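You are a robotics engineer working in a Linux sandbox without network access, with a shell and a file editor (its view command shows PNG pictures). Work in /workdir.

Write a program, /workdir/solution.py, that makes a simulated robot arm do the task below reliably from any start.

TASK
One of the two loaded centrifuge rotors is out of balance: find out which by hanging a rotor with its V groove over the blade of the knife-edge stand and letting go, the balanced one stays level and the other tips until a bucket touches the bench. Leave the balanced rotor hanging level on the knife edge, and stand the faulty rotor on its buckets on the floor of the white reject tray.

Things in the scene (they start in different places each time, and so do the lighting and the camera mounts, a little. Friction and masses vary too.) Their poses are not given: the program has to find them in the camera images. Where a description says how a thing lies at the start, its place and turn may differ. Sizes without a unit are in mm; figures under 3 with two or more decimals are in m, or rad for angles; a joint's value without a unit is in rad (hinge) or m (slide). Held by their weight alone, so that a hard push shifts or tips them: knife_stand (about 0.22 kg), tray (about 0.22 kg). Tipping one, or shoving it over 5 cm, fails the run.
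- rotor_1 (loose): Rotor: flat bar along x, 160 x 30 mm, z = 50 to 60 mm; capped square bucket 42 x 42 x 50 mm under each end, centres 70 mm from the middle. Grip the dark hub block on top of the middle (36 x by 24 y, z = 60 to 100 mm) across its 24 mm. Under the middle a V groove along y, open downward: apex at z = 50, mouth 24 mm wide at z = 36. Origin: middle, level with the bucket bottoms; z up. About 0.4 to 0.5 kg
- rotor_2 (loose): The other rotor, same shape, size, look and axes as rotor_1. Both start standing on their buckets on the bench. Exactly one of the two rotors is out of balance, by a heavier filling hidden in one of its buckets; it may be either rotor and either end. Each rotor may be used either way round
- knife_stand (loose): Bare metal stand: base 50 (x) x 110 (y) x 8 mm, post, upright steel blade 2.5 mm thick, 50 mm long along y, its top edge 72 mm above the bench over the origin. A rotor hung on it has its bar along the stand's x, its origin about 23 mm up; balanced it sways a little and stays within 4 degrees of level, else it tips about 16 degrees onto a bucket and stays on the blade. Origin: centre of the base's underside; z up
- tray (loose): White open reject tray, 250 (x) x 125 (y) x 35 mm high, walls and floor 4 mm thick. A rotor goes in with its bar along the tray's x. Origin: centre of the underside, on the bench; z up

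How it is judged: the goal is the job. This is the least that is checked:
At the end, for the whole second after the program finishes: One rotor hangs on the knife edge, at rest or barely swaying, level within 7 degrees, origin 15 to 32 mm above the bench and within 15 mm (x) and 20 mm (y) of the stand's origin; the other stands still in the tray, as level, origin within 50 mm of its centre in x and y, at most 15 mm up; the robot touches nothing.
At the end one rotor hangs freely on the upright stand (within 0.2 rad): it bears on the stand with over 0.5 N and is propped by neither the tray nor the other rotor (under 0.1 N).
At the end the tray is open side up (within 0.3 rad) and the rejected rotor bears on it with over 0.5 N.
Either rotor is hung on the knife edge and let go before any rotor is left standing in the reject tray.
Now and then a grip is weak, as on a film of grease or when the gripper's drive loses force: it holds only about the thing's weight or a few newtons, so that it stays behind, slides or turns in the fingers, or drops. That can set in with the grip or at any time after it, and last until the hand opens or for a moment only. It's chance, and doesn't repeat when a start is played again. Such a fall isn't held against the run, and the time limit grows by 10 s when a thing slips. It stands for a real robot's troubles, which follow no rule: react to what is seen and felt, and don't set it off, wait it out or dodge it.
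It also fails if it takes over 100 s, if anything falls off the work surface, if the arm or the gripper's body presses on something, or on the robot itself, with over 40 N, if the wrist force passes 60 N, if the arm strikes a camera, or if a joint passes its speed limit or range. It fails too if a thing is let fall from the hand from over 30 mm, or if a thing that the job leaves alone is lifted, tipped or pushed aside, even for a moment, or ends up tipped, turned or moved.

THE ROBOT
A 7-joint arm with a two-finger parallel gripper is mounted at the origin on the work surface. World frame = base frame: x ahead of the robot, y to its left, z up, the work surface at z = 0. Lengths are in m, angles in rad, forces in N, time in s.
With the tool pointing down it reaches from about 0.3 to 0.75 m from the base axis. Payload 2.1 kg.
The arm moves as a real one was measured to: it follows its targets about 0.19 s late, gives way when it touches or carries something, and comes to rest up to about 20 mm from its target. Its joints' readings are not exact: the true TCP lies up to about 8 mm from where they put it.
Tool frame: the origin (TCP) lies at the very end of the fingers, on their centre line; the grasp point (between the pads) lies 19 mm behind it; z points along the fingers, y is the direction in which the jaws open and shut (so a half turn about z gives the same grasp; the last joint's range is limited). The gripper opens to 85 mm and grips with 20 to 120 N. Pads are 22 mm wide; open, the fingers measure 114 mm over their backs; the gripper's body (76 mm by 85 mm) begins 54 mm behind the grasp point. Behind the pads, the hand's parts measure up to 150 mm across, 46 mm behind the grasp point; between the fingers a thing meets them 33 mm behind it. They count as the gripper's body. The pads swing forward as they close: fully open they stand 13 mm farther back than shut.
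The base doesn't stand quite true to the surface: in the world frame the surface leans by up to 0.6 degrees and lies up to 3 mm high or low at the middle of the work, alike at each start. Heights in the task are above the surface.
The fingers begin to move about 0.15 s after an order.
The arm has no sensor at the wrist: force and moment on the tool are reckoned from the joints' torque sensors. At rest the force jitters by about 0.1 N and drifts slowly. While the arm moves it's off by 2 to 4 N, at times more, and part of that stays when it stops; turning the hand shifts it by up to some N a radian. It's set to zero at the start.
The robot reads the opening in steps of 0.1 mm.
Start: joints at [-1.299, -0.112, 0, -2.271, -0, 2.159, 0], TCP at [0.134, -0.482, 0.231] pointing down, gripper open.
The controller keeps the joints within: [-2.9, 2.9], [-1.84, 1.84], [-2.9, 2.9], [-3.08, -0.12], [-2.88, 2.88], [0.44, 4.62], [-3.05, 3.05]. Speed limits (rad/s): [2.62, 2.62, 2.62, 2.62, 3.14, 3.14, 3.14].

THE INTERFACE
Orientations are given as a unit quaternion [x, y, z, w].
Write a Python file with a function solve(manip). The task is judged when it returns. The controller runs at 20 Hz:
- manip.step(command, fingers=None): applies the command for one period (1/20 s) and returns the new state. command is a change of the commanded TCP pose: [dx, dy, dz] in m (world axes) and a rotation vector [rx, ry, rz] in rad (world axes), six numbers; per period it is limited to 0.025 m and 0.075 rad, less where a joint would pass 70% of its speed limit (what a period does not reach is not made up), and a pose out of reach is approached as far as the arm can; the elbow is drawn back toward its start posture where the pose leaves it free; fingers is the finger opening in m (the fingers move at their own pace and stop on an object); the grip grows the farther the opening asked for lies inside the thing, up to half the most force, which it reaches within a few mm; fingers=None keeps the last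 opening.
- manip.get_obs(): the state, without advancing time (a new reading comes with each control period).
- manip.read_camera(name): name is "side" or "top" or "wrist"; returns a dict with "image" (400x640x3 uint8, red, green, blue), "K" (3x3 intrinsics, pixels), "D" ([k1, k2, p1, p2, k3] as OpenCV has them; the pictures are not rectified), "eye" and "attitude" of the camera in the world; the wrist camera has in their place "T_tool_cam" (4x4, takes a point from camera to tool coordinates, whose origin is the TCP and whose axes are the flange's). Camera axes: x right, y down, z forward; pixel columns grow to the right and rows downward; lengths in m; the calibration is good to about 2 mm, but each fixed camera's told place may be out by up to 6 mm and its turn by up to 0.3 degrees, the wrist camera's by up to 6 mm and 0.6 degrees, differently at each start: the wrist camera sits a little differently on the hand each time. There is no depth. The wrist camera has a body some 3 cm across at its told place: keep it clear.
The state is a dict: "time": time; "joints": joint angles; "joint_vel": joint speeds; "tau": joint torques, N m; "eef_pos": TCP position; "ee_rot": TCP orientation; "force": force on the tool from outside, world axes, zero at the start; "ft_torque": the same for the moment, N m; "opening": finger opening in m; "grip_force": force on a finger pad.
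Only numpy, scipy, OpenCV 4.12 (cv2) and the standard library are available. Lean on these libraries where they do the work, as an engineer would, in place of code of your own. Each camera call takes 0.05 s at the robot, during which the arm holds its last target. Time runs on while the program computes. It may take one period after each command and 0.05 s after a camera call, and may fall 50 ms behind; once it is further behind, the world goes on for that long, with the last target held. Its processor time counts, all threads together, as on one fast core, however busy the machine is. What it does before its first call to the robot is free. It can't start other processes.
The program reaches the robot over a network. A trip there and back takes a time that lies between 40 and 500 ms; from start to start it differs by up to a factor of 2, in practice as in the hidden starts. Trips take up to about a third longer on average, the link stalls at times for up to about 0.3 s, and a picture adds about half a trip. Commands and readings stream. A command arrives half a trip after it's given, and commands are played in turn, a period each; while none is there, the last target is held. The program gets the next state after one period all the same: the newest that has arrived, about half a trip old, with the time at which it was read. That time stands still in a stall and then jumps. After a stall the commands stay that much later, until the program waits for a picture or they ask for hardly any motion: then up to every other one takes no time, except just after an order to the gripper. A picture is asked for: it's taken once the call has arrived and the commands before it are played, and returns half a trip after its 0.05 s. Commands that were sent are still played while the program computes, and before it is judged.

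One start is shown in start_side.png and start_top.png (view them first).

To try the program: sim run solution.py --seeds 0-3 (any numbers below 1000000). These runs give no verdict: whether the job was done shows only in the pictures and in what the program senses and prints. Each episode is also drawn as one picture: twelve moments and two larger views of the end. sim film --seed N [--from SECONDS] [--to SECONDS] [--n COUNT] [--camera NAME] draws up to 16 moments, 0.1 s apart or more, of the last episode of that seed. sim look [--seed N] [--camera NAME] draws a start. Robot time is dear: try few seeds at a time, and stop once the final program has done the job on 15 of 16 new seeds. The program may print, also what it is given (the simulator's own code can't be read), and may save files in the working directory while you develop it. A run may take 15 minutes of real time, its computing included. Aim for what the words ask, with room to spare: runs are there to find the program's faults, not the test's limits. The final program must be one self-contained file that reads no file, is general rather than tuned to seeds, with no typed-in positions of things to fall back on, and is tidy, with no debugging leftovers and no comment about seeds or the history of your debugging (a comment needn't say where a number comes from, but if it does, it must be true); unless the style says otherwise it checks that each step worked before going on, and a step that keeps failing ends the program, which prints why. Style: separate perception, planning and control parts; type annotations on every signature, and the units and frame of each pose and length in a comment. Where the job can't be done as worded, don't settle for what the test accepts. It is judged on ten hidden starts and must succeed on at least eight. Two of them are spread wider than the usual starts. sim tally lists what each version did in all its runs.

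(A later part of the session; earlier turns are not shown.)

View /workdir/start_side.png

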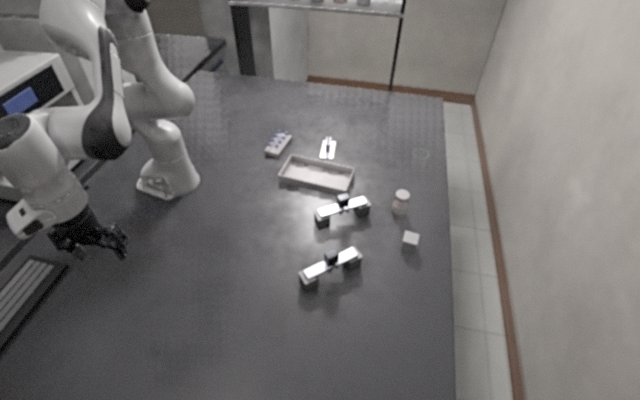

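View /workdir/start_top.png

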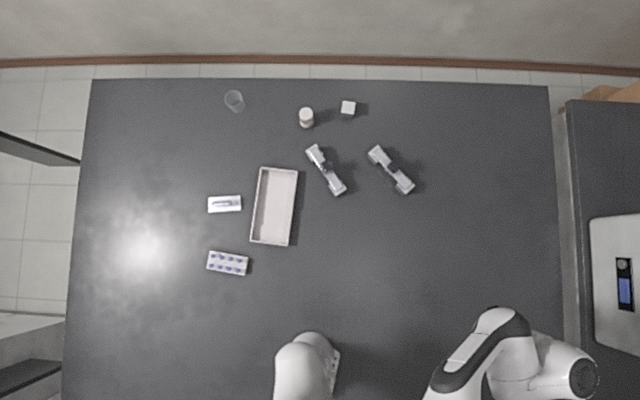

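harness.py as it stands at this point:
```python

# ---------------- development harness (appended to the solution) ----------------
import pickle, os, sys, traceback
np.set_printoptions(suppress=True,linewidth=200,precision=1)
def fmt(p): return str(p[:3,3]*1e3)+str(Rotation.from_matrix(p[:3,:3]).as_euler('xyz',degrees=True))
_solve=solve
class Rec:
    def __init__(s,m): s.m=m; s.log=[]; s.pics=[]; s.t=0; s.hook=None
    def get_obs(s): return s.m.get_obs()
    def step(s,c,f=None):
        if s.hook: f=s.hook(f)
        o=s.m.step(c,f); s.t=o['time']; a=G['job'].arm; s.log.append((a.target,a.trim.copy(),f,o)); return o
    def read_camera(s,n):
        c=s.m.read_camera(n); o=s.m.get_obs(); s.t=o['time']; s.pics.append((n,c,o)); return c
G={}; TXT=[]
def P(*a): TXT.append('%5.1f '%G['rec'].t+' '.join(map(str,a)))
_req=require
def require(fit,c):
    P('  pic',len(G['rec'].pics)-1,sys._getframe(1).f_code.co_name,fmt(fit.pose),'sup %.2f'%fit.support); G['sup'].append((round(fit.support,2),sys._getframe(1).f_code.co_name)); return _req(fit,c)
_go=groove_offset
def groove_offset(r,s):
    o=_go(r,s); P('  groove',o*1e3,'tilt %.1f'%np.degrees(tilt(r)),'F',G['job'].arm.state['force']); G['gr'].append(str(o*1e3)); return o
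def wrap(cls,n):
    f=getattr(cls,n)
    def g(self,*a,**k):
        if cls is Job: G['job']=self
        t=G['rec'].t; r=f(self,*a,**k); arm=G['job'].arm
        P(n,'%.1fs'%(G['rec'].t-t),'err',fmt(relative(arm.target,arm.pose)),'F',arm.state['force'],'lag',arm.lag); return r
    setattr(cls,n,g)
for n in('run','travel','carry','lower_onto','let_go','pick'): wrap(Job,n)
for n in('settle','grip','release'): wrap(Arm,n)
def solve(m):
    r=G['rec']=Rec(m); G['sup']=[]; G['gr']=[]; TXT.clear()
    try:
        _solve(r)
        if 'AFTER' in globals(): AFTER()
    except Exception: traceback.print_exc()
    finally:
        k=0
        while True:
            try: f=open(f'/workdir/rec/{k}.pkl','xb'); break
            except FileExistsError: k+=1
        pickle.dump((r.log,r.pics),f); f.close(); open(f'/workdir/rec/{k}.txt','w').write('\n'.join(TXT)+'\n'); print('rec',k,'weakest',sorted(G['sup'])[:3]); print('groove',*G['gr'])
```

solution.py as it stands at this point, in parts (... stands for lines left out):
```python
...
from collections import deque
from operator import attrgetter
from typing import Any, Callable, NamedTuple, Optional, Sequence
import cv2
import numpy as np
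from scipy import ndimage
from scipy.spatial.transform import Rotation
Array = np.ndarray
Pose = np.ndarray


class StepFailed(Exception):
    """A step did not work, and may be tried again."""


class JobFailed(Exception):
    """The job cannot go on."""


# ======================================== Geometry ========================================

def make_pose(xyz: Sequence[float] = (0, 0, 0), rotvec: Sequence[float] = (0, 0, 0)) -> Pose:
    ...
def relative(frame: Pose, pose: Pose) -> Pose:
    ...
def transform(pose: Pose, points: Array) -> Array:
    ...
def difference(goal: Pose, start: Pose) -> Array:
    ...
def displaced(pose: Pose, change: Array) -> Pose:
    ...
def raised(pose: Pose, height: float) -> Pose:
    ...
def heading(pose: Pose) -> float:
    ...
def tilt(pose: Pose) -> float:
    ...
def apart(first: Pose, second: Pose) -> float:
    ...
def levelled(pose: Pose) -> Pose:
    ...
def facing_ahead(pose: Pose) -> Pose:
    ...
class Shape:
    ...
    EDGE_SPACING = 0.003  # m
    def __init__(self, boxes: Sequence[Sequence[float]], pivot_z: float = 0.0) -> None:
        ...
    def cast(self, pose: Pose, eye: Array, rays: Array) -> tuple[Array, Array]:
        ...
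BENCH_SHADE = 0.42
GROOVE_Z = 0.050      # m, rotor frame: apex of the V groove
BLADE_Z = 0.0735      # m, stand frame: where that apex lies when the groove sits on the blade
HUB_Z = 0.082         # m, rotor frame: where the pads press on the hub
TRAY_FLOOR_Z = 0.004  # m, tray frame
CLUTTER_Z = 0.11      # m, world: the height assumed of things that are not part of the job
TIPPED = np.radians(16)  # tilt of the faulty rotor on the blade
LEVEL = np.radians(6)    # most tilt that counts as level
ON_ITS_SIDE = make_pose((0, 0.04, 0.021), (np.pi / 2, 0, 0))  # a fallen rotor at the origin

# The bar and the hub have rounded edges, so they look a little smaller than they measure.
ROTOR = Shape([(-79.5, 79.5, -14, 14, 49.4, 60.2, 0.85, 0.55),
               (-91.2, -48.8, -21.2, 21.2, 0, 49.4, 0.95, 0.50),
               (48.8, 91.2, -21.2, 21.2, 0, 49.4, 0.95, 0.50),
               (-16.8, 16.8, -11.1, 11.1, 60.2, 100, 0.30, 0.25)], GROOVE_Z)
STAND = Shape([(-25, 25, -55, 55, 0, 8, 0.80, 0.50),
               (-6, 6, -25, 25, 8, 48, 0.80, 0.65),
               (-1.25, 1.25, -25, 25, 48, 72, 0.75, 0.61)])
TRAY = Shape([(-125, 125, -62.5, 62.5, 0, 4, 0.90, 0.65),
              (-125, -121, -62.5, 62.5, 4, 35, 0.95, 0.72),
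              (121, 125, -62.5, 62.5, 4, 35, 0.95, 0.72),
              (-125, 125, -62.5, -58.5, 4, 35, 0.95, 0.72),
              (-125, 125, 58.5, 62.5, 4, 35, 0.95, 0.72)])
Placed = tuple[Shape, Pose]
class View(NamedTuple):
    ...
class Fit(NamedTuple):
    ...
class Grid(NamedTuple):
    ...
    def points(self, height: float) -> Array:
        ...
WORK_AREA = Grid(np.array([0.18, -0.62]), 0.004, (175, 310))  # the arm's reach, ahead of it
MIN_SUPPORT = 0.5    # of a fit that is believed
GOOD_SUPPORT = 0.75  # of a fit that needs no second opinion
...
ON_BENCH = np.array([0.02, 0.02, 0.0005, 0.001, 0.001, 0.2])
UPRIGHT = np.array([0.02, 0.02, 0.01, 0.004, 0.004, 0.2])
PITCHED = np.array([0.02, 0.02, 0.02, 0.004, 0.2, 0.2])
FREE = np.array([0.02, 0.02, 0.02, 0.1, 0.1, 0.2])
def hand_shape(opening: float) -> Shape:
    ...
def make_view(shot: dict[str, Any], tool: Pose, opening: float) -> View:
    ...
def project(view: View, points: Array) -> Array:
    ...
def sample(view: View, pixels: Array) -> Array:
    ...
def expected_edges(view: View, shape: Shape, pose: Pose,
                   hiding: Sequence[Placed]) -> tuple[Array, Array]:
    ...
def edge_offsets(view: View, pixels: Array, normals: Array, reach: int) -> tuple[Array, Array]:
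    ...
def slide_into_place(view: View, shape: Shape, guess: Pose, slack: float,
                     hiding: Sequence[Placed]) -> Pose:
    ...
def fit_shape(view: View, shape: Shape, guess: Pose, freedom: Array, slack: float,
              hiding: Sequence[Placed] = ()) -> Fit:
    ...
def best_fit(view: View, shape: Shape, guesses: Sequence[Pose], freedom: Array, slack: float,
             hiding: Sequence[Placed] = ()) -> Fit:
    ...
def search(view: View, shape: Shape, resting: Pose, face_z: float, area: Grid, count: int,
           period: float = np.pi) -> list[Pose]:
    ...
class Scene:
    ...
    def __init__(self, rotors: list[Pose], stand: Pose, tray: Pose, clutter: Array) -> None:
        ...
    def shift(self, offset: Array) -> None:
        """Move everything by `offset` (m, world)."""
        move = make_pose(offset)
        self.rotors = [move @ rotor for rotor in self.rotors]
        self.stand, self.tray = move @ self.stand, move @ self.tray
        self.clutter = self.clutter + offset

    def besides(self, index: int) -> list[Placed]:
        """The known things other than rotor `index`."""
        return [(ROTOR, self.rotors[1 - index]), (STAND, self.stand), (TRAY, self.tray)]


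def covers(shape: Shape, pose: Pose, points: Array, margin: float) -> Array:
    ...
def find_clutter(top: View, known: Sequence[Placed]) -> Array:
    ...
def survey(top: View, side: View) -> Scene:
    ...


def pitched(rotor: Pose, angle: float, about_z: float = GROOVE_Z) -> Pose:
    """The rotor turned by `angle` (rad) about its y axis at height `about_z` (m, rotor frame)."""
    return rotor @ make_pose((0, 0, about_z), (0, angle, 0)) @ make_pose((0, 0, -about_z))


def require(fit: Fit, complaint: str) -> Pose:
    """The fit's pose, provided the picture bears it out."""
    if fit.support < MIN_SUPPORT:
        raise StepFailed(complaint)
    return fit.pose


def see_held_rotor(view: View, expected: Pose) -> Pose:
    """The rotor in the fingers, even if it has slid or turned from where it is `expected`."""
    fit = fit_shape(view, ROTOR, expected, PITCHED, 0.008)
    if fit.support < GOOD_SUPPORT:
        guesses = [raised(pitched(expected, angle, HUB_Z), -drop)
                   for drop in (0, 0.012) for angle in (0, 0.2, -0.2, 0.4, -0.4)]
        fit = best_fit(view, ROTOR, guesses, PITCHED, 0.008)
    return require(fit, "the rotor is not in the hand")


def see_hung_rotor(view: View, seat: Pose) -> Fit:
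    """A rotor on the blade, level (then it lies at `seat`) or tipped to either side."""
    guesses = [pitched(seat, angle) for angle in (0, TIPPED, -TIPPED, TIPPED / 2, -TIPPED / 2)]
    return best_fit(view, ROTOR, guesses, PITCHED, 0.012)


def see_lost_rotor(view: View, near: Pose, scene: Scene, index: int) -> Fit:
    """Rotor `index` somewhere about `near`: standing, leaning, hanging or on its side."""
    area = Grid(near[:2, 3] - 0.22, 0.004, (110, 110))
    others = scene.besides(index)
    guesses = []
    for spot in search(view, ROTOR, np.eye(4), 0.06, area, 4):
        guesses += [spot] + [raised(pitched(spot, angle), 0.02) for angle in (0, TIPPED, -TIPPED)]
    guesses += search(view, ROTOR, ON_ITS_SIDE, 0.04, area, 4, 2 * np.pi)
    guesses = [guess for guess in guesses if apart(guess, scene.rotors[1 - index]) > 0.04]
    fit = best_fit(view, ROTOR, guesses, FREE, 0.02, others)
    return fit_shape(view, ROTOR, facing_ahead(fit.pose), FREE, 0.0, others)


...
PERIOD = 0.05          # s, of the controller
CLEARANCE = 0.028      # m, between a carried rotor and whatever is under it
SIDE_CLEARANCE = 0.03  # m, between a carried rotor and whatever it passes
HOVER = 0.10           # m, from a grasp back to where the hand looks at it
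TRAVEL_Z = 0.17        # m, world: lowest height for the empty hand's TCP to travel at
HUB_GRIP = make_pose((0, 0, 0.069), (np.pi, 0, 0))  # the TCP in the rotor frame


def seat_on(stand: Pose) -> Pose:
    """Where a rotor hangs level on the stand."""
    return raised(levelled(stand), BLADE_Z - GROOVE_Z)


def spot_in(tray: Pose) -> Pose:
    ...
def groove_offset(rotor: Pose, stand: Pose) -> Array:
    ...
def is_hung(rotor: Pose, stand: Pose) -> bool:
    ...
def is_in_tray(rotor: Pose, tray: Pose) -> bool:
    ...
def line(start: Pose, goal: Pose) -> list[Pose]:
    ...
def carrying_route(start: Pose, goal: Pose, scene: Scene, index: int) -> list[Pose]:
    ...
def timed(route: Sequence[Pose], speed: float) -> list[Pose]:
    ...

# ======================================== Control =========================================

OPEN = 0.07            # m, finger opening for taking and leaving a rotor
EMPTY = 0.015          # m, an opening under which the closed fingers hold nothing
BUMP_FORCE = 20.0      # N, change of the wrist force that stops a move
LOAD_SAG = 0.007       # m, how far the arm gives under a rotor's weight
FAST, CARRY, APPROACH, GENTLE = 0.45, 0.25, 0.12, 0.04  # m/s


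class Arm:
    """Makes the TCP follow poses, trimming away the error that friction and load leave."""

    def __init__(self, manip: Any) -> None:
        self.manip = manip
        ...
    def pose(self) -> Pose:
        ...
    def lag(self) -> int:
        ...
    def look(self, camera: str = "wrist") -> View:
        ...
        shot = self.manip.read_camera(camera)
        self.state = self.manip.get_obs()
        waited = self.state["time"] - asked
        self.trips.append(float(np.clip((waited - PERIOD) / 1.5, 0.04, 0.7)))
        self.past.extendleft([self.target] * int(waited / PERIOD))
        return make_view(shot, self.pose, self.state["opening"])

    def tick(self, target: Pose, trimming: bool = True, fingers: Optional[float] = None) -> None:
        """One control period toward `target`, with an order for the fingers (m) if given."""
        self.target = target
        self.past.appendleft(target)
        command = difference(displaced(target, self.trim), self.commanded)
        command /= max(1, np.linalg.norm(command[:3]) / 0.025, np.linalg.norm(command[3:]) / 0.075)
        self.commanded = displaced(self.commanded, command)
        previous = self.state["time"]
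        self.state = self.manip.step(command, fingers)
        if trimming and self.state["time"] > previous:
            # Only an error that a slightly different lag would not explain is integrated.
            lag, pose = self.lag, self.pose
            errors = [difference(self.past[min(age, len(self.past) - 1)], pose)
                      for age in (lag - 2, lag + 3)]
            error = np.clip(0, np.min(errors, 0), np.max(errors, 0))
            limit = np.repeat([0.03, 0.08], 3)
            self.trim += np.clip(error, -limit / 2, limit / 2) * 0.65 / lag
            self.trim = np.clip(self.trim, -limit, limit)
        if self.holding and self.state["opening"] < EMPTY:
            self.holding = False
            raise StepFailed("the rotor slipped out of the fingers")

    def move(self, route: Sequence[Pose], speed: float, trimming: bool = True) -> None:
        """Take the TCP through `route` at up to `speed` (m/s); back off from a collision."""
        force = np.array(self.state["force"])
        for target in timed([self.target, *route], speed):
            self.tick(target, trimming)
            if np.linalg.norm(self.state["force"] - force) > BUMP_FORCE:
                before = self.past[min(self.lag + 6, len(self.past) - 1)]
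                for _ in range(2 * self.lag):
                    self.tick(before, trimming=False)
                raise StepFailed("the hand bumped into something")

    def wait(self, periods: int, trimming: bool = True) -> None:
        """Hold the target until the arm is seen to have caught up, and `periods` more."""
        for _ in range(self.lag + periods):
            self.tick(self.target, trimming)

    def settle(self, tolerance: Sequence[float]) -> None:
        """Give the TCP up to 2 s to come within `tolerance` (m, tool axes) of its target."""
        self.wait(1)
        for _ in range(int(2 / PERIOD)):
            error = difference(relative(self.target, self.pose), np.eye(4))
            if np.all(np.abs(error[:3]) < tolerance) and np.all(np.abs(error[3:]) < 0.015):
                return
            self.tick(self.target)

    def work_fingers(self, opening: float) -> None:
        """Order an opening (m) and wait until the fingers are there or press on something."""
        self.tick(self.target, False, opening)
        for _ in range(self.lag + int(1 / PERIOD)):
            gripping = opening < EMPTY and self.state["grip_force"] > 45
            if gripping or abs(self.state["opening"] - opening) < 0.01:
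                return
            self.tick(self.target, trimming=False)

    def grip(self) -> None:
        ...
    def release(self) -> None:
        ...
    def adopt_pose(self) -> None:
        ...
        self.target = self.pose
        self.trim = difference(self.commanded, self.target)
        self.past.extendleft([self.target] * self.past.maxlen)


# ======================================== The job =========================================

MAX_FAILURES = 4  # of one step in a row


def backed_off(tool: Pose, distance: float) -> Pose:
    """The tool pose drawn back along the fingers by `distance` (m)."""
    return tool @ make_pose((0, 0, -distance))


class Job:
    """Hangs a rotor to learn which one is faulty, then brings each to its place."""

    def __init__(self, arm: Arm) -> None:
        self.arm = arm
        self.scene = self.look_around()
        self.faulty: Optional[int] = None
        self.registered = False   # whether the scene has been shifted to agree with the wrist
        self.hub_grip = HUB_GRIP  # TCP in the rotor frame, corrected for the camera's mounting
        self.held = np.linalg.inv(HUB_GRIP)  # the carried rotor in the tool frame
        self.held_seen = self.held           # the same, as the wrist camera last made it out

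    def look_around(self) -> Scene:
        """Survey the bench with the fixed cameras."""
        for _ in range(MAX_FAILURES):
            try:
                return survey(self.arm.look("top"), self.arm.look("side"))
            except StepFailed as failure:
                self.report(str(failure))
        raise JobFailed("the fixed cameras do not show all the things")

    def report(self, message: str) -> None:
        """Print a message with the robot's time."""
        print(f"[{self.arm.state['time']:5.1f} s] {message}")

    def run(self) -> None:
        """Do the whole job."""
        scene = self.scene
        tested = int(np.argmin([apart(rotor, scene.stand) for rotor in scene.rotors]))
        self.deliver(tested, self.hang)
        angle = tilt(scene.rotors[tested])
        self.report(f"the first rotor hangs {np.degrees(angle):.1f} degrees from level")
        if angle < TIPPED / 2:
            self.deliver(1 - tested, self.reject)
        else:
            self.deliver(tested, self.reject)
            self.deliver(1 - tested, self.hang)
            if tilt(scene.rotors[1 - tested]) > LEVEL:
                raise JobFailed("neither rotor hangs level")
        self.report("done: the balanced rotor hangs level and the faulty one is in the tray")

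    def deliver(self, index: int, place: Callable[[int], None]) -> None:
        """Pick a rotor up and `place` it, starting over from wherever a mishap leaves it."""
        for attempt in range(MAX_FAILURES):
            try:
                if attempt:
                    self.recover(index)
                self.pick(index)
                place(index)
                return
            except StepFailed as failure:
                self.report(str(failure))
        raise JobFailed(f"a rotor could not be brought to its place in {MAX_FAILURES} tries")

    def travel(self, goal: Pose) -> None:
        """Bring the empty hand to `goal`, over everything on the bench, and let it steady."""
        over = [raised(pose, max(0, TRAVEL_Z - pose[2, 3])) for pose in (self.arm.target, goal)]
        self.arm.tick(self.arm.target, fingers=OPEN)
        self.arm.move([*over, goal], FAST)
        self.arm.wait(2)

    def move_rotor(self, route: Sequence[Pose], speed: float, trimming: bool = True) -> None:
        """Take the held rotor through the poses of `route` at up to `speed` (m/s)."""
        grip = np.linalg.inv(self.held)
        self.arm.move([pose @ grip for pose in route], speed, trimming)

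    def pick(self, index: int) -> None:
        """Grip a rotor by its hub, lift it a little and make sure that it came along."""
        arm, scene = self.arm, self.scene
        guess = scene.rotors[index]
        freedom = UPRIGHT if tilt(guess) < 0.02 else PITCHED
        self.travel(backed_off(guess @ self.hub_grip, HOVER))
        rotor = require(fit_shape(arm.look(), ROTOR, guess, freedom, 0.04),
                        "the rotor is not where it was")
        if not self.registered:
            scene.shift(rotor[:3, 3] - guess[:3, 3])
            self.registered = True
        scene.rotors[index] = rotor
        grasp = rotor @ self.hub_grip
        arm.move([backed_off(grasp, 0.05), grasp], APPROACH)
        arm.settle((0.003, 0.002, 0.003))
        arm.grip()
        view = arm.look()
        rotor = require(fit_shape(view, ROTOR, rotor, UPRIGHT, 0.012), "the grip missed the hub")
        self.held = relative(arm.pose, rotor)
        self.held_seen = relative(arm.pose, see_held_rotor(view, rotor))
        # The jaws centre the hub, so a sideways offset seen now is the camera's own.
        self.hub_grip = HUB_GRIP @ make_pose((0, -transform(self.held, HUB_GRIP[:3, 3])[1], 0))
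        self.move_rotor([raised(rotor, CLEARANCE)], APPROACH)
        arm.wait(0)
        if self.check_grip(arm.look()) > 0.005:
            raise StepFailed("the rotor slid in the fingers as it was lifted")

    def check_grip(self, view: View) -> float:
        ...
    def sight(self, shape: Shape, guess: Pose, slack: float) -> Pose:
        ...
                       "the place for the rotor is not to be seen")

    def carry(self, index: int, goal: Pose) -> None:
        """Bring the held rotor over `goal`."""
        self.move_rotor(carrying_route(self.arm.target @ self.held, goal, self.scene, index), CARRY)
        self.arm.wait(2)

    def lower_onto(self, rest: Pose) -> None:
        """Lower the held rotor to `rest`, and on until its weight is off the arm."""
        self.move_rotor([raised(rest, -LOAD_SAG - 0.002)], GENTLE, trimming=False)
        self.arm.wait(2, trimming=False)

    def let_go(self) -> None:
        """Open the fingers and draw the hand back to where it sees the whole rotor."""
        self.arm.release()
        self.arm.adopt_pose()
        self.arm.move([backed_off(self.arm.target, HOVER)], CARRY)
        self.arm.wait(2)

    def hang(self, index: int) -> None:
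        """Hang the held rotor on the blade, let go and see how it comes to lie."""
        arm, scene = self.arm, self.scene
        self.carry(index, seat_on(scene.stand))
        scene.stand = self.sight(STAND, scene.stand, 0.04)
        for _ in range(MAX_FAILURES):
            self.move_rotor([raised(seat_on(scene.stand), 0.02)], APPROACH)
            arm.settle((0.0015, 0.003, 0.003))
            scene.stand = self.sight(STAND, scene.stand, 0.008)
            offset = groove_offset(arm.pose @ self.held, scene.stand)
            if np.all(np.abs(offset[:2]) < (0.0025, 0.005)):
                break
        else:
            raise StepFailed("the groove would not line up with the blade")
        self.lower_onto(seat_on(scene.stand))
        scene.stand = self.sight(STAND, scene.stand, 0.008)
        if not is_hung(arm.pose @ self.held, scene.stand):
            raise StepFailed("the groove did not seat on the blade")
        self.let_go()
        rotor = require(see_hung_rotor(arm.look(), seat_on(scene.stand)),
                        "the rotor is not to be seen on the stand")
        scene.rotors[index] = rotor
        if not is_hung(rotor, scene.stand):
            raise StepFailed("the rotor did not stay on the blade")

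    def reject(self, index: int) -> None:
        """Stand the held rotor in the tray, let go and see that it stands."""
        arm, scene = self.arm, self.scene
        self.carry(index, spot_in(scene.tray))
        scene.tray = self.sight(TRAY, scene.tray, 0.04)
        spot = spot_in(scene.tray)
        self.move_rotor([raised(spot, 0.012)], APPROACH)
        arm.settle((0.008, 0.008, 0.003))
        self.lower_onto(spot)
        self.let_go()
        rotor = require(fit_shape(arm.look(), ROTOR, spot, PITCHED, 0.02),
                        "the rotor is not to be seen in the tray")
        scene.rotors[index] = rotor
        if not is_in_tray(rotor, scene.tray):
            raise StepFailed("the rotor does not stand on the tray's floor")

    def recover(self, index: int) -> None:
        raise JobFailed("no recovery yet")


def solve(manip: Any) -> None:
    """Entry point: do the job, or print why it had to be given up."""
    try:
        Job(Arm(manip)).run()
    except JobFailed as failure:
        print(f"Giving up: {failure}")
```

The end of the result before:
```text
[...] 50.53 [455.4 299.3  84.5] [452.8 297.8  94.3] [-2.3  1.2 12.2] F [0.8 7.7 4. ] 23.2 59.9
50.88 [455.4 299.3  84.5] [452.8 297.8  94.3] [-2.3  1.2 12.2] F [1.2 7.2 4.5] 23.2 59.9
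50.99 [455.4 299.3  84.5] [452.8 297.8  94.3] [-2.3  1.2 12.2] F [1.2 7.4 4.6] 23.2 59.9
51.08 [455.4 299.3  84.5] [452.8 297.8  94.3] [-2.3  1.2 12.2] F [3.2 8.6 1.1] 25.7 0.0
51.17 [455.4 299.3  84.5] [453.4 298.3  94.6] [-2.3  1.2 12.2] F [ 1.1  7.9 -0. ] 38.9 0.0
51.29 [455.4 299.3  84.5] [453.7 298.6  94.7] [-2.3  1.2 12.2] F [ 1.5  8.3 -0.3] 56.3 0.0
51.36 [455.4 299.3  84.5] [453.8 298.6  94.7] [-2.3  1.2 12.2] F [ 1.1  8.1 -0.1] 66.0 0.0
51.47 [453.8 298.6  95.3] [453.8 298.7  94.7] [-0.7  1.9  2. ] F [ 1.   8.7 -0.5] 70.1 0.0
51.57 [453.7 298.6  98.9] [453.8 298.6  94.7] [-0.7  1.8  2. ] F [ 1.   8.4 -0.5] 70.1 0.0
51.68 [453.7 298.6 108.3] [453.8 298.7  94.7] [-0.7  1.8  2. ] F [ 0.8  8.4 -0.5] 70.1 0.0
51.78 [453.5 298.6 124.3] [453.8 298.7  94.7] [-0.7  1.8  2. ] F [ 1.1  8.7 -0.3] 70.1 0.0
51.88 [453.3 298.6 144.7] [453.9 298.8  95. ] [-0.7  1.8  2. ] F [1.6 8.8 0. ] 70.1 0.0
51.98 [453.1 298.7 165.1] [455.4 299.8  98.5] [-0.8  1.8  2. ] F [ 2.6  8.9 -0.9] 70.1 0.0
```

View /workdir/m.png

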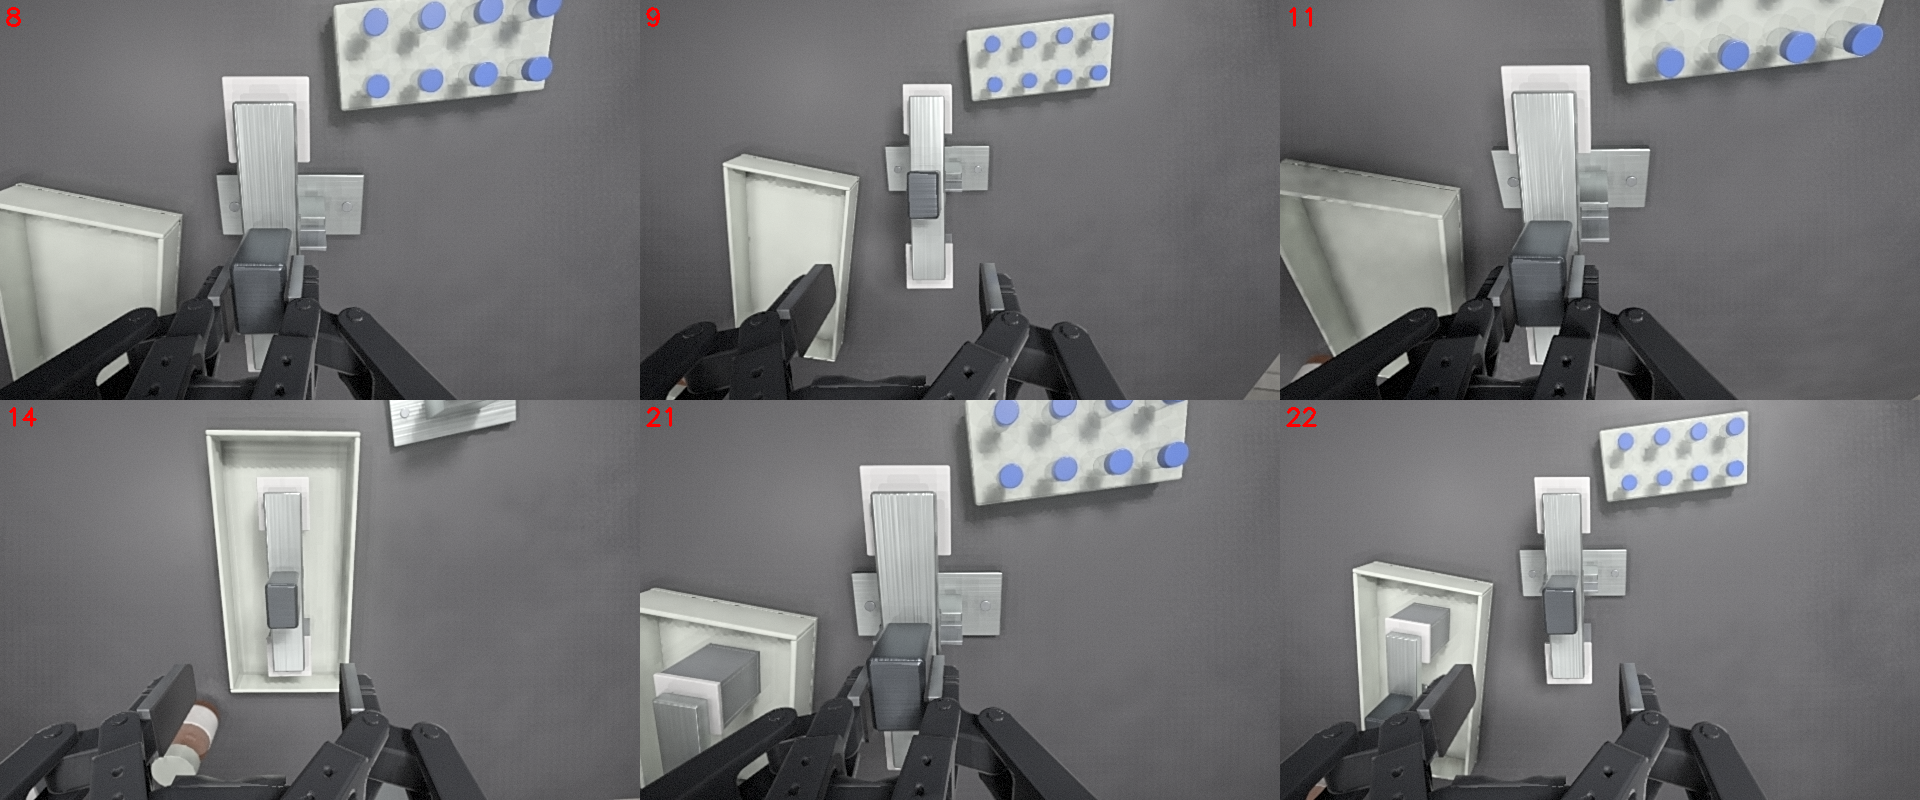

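```bash
cd /workdir; python3 - <<'E'
s=open('solution.py').read()
def rep(a,b,n=1):
    global s
    assert s.count(a)>=1,a
    s=s.replace(a,b)
def between(a,b,new):
    global s
    i=s.index(a);j=s.index(b,i);s=s[:i]+new+s[j:]
rep('''class JobFailed''','''class PoorGrip(StepFailed):
    """The fingers still hold a rotor, but not well enough to go on."""


class JobFailed''')
rep("trimming: bool = True","trimming: Array = ALL_AXES")
rep("trimming=False","NO_AXES"); rep("self.target, False, opening","self.target, NO_AXES, opening")
rep("if trimming and self","if self")
rep("self.trim += np.clip","self.trim += trimming * np.clip")
rep('''FAST, CARRY, APPROACH, GENTLE = 0.45, 0.25, 0.12, 0.04  # m/s
''','''FAST, CARRY, APPROACH = 0.45, 0.25, 0.12  # m/s

# Which errors are trimmed away: along and about world x, y and z.
ALL_AXES, NO_AXES, NOT_HEIGHT = np.ones(6), np.zeros(6), np.array([1.0, 1, 0, 1, 1, 1])
''')
rep("def tick(self, target: Pose, trimming: Array = ALL_AXES, fingers","def tick(self, target: Pose, trimming: Array = ALL_AXES,\n             fingers")
between("    def settle","    def work_fingers",'''    def settle(self, tolerance: Sequence[float], trimming: Array = ALL_AXES) -> None:
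        """Give the TCP up to 2 s to come within `tolerance` (m, tool axes) of its target."""
        self.wait(1, trimming)
        for _ in range(int(2 / PERIOD)):
            error = difference(self.target, self.pose) * trimming
            if (np.all(np.abs(error[:3] @ self.target[:3, :3]) < tolerance)
                    and np.all(np.abs(error[3:]) < 0.015)):
                return
            self.tick(self.target, trimming)

    def touch_down(self, gap: float) -> None:
        """Creep down until the load rests on what is expected `gap` (m) below it.

        The arm goes on by about its sag while the news of the touch is under way, which
        takes the weight off the fingers without pressing hard.
        """
        stride = 0.006 / self.lag  # m per period
        touch_z = self.pose[2, 3] - gap
        forces = [self.state["force"][2]]
        for _ in range(int((max(gap, 0) + 0.022) / stride)):
            near = self.pose[2, 3] < touch_z + 0.005
            if np.median(forces[-3:]) - np.median(forces[:12]) > (2.5 if near else 6.0):
                break
            self.tick(raised(self.target, -stride), NO_AXES if near else NOT_HEIGHT)
            forces.append(self.state["force"][2])
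        self.wait(0, NO_AXES)

''')
between("def see_lost_rotor","    others = ",'''def see_lost_rotor(view: View, area: Grid, scene: Scene, index: int) -> Fit:
    """Rotor `index` anywhere in `area`: standing, leaning, hanging or on its side."""
''')
rep('''    return require(fit, "the rotor is not in the hand")''','''    return require(fit, "the rotor does not sit properly in the hand", PoorGrip)''')
rep("def require(fit: Fit, complaint: str) -> Pose:","def require(fit: Fit, complaint: str, failure: type[StepFailed] = StepFailed) -> Pose:")
rep("raise StepFailed(complaint)","raise failure(complaint)")
rep('StepFailed("the rotor slid in','PoorGrip("the rotor slid in')
rep('''        self.faulty: Optional[int] = None
''','''        self.parking = arm.pose               # a TCP pose that leaves the top camera's view free
        self.homes = list(self.scene.rotors)  # free places on the bench, one for each rotor
''')
between("    def run(self)","    def travel",'''    def run(self) -> None:
        """Do the whole job."""
        scene = self.scene
        tested = int(np.argmin([apart(rotor, scene.stand) for rotor in scene.rotors]))
        self.deliver(tested, self.hang, self.hangs)
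        angle = tilt(scene.rotors[tested])
        self.report(f"the first rotor hangs {np.degrees(angle):.1f} degrees from level")
        if angle < TIPPED / 2:
            self.deliver(1 - tested, self.reject, self.is_rejected)
        else:
            self.deliver(tested, self.reject, self.is_rejected)
            self.deliver(1 - tested, self.hang, self.hangs)
            if tilt(scene.rotors[1 - tested]) > LEVEL:
                raise JobFailed("neither rotor hangs level")
        self.report("done: the balanced rotor hangs level and the faulty one is in the tray")

    def hangs(self, index: int) -> bool:
        """Whether the rotor was last seen with its groove on the blade."""
        return is_hung(self.scene.rotors[index], self.scene.stand)

    def is_rejected(self, index: int) -> bool:
        """Whether the rotor was last seen standing in the tray."""
        return is_in_tray(self.scene.rotors[index], self.scene.tray)

    def deliver(self, index: int, place: Callable[[int], None],
                arrived: Callable[[int], bool]) -> None:
        """Pick a rotor up and `place` it, starting over from wherever a mishap leaves it."""
        mishap: Optional[StepFailed] = None
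        for _ in range(MAX_TRIES):
            try:
                if isinstance(mishap, PoorGrip):
                    self.put_back(index)
                if mishap and not self.arm.holding:
                    self.find_again(index)
                    if arrived(index):
                        return
                if not self.arm.holding:
                    if tilt(self.scene.rotors[index]) > FALLEN:
                        self.stand_up(index)
                    self.pick(index)
                place(index)
                if not arrived(index):
                    raise StepFailed("the rotor did not stay where it was put")
                return
            except StepFailed as failure:
                mishap = failure
                self.report(str(failure))
        raise JobFailed(f"{MAX_TRIES} tries to move a rotor failed; the last time, {mishap}")

''')
rep("MAX_FAILURES = 4  # of one step in a row","MAX_TRIES = 5  # of any one step"); rep("MAX_FAILURES","MAX_TRIES")
rep("ON_ITS_SIDE =","FALLEN = np.radians(55)  # tilt from which a rotor counts as lying on its side\nON_ITS_SIDE =")
between("    def lower_onto","    def let_go",'''    def lower_onto(self, rest: Pose) -> None:
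        """Lower the held rotor from just over `rest` until its weight is off the arm."""
        self.arm.touch_down((self.arm.pose @ self.held)[2, 3] - rest[2, 3])

    def set_down(self, rest: Pose) -> None:
        """Set the held rotor down at `rest`, from anywhere above it, and let go."""
        self.move_rotor([raised(rest, 0.014)], APPROACH)
        self.arm.settle((0.005, 0.005, 0.005), NOT_HEIGHT)
        self.lower_onto(rest)
        self.let_go()

''')
between("    def hang(self","def solve",'''    def hang(self, index: int) -> None:
        """Hang the held rotor on the blade, let go and see how it comes to lie."""
        arm, scene = self.arm, self.scene
        self.carry(index, seat_on(scene.stand))
        scene.stand = self.sight(STAND, scene.stand, 0.04)
        height = 0.024  # m over the seat: the groove's mouth is still clear of the blade
        for _ in range(MAX_TRIES):
            self.move_rotor([raised(seat_on(scene.stand), height)], APPROACH, NOT_HEIGHT)
            arm.settle((0.0015, 0.003, 0.003), NOT_HEIGHT)
            scene.stand = self.sight(STAND, scene.stand, 0.008)
            offset = groove_offset(arm.pose @ self.held, scene.stand)
            if np.all(np.abs(offset[:2]) < (0.003, 0.005)):
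                break
        else:
            raise StepFailed("the groove would not line up with the blade")
        self.lower_onto(seat_on(scene.stand))
        scene.stand = self.sight(STAND, scene.stand, 0.008)
        if not is_hung(arm.pose @ self.held, scene.stand):
            raise StepFailed("the groove did not seat on the blade")
        self.let_go()
        view = arm.look()
        scene.rotors[index] = require(see_hung_rotor(view, seat_on(scene.stand)),
                                      "the rotor is not to be seen on the stand")
        scene.refresh(view, 0.01)

    def reject(self, index: int) -> None:
        """Stand the held rotor in the tray, let go and see how it stands."""
        scene = self.scene
        self.carry(index, spot_in(scene.tray))
        scene.tray = self.sight(TRAY, scene.tray, 0.04)
        spot = spot_in(scene.tray)
        self.set_down(spot)
        scene.rotors[index] = require(fit_shape(self.arm.look(), ROTOR, spot, PITCHED, 0.015),
                                      "the rotor is not to be seen in the tray")

    def put_back(self, index: int) -> None:
        """Set a badly held rotor down where it was just lifted from, or else at its home."""
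        rest = self.scene.rotors[index]
        if apart(self.arm.pose @ self.held, rest) > 0.04:
            rest = self.homes[index]
            self.carry(index, rest)
        self.set_down(rest)

    def find_again(self, index: int) -> None:
        """Look for a rotor that got away: under the hand first, then over the whole bench."""
        arm, scene = self.arm, self.scene
        below = levelled(raised(arm.pose, -arm.pose[2, 3]))
        arm.release()
        self.travel(below @ make_pose((0.03, 0, 0.18)) @ HUB_GRIP)
        view = arm.look()
        fit = see_lost_rotor(view, Grid(below[:2, 3] - 0.24, 0.004, (120, 120)), scene, index)
        if fit.support < MIN_SUPPORT:
            self.travel(self.parking)
            fit = see_lost_rotor(arm.look("top"), WORK_AREA, scene, index)
        scene.rotors[index] = require(fit, "the rotor is nowhere to be seen")
        scene.refresh(view, 0.05)

    def stand_up(self, index: int) -> None:
        """Take a rotor that lies on its side and stand it on its buckets at its home."""
        arm, scene = self.arm, self.scene
        lying = scene.rotors[index]
        grip = slanted_grip(lying)
        self.travel(backed_off(lying @ grip, HOVER))
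        lying = require(fit_shape(arm.look(), ROTOR, lying, FREE, 0.03),
                        "the fallen rotor is not where it was")
        arm.move([backed_off(lying @ grip, 0.05), lying @ grip], APPROACH)
        arm.settle((0.003, 0.003, 0.003))
        arm.grip()
        self.held = relative(arm.pose, lying)
        upright = levelled(lying @ make_pose((0, 0, 0.04)))
        self.move_rotor([raised(lying, 0.05), raised(upright, 0.03)], CARRY)
        self.set_down(raised(upright, -ON_ITS_SIDE[2, 3]))
        scene.rotors[index] = raised(upright, -ON_ITS_SIDE[2, 3])


''')
rep("stand it on its buckets at its home","stand it on its buckets in the same place")
rep('''    def besides(''','''    def refresh(self, view: View, slack: float) -> None:
        """Update the stand and the tray if they show clearly within `slack` (m) of their places."""
        rotors = [(ROTOR, rotor) for rotor in self.rotors]
        stand = fit_shape(view, STAND, self.stand, UPRIGHT, slack, rotors)
        tray = fit_shape(view, TRAY, self.tray, UPRIGHT, slack, rotors)
        if stand.support > GOOD_SUPPORT and apart(self.stand, view.camera) < 0.2:
            self.stand = stand.pose
        if tray.support > GOOD_SUPPORT and apart(self.tray, view.camera) < 0.2:
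            self.tray = tray.pose

    def besides(''')
between("def backed_off","class Job:","")
rep('''def seat_on''','''def backed_off(tool: Pose, distance: float) -> Pose:
    """The tool pose drawn back along the fingers by `distance` (m)."""
    return tool @ make_pose((0, 0, -distance))


def slanted_grip(lying: Pose) -> Pose:
    """The TCP (rotor frame) for standing up a rotor that lies on its side.

    The jaws close along the bar and the hand leans 45 degrees, so that it clears the bench
    both before and after the quarter turn.
    """
    up = np.sign(lying[2, 1])
    grip = make_pose((0, -0.003 * up, 0.075), (np.pi - up * np.pi / 4, 0, 0))
    grips = [grip @ make_pose(rotvec=(0, 0, turn)) for turn in (np.pi / 2, -np.pi / 2)]
    return grips[int(np.argmax([(lying @ each)[:2, 0] @ lying[:2, 3] for each in grips]))]


def seat_on''')
open('solution.py','w').write(s)
h=open('harness.py').read().replace("def require(fit,c):","def require(fit,*c):").replace("_req(fit,c)","_req(fit,*c)").replace("'pick'):","'pick','find_again','put_back','stand_up'):")
open('harness.py','w').write(h)
E
cat > sway.py <<'E'
_h=Job.hang
def hang(self,i):
    _h(self,i)
    if tilt(self.scene.rotors[i])<.14:
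        a=[]
        for k in range(12):
            f=fit_shape(self.arm.look(),ROTOR,self.scene.rotors[i],PITCHED,0.003); a.append('%.1f:%.1f'%(G['rec'].t,np.degrees(f.pose[2,0])))
        print('sway',*a)
Job.hang=hang
E
cat solution.py harness.py sway.py > dev.py; sim run dev.py --seeds 2-5
```

```text
seed 2: ran (63.56 s, 4.89 s of it while the program computed)
  peaks (forces smoothed over 0.04 s; joint_speed as a share of its limit): {'wrist_N': 15.56, 'joint_speed': 0.75}
  printed:
    [ 20.6 s] the first rotor hangs 15.9 degrees from level
    [ 36.4 s] the rotor is not to be seen in the tray
    [ 41.1 s] the fallen rotor is not where it was
    [ 50.8 s] the rotor is not where it was
    [ 55.5 s] the fallen rotor is not where it was
    [ 62.1 s] the hand bumped into something
    Giving up: 5 tries to move a rotor failed; the last time, the hand bumped into something
    rec 2 weakest [(0.21, 'stand_up'), (0.23, 'stand_up'), (0.25, 'pick')]
    groove [ 1.2 -4.5 19.1] [ 0.  -5.3 -6.8] [-0.7 -4.4  1. ]
seed 3: ran (55.77 s, 2.47 s of it while the program computed)
  peaks (forces smoothed over 0.04 s; joint_speed as a share of its limit): {'wrist_N': 7.56, 'joint_speed': 0.56}
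  printed:
    sway 19.7:1.2 19.8:1.0 20.0:2.1 20.2:2.6 20.4:1.7 20.6:1.0 20.8:1.5 21.0:2.5 21.2:2.2 21.3:1.2 21.5:1.1 21.7:2.1
    [ 21.7 s] the first rotor hangs 2.2 degrees from level
    [ 32.1 s] the rotor does not sit properly in the hand
    [ 54.4 s] done: the balanced rotor hangs level and the faulty one is in the tray
    rec 1 weakest [(0.49, 'see_held_rotor'), (0.52, 'see_held_rotor'), (0.7, 'reject')]
    groove [ 1.6 -3.3 28.8] [-1.  -5.3 -0.9] [-1.1 -4.5  1.8]
seed 4: ran (69.18 s, 2.83 s of it while the program computed)
  peaks (forces smoothed over 0.04 s; joint_speed as a share of its limit): {'wrist_N': 7.17, 'joint_speed': 0.51}
  printed:
    [ 20.1 s] the first rotor hangs 15.1 degrees from level
    [ 25.5 s] the rotor slid in the fingers as it was lifted
    sway 65.3:0.7 65.5:0.3 65.7:-1.0 66.0:-0.6 66.2:0.9 66.5:-0.0 66.7:-1.1 66.9:-0.1 67.1:0.8 67.3:-0.0 67.5:-1.0 67.8:0.1
    [ 67.8 s] done: the balanced rotor hangs level and the faulty one is in the tray
    rec 4 weakest [(0.58, 'reject'), (0.73, 'see_held_rotor'), (0.74, 'pick')]
    groove [ 2.4 -3.5 27.7] [-0.8 -4.7  0.2] [-0.4 -4.5  1.5] [ 4.5 -1.5 29.3] [ 2.4 -0.4 23.2] [-0.8  0.7  2.8] [-0.6  0.7  1.2]
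seed 5: ran (66.88 s, 3.27 s of it while the program computed)
  peaks (forces smoothed over 0.04 s; joint_speed as a share of its limit): {'wrist_N': 8.26, 'joint_speed': 0.69}
  printed:
    [ 20.0 s] the first rotor hangs 14.9 degrees from level
    [ 25.0 s] the rotor slid in the fingers as it was lifted
    [ 45.0 s] the rotor is not to be seen in the tray
    sway 63.6:2.8 63.8:2.0 64.0:1.7 64.2:2.1 64.3:2.7 64.5:2.7 64.6:2.1 64.8:1.7 65.0:2.0 65.1:2.6 65.3:2.7 65.5:2.1
    [ 65.5 s] done: the balanced rotor hangs level and the faulty one is in the tray
    rec 3 weakest [(0.25, 'reject'), (0.58, 'see_held_rotor'), (0.64, 'find_again')]
    groove [ 2.5 -4.  17.3] [-0.5 -4.1  1.3] [ 0.1 -4.3  0.9] [-1.1 -3.9 12.3] [-0.9 -4.  -1.3] [-0.8 -3.4  1.3]
seed 2 drawn, picture: /workdir/pics/film_18_2.png
seed 3 drawn, picture: /workdir/pics/film_18_3.png
seed 4 drawn, picture: /workdir/pics/film_18_4.png
seed 5 drawn, picture: /workdir/pics/film_18_5.png
4 run
```

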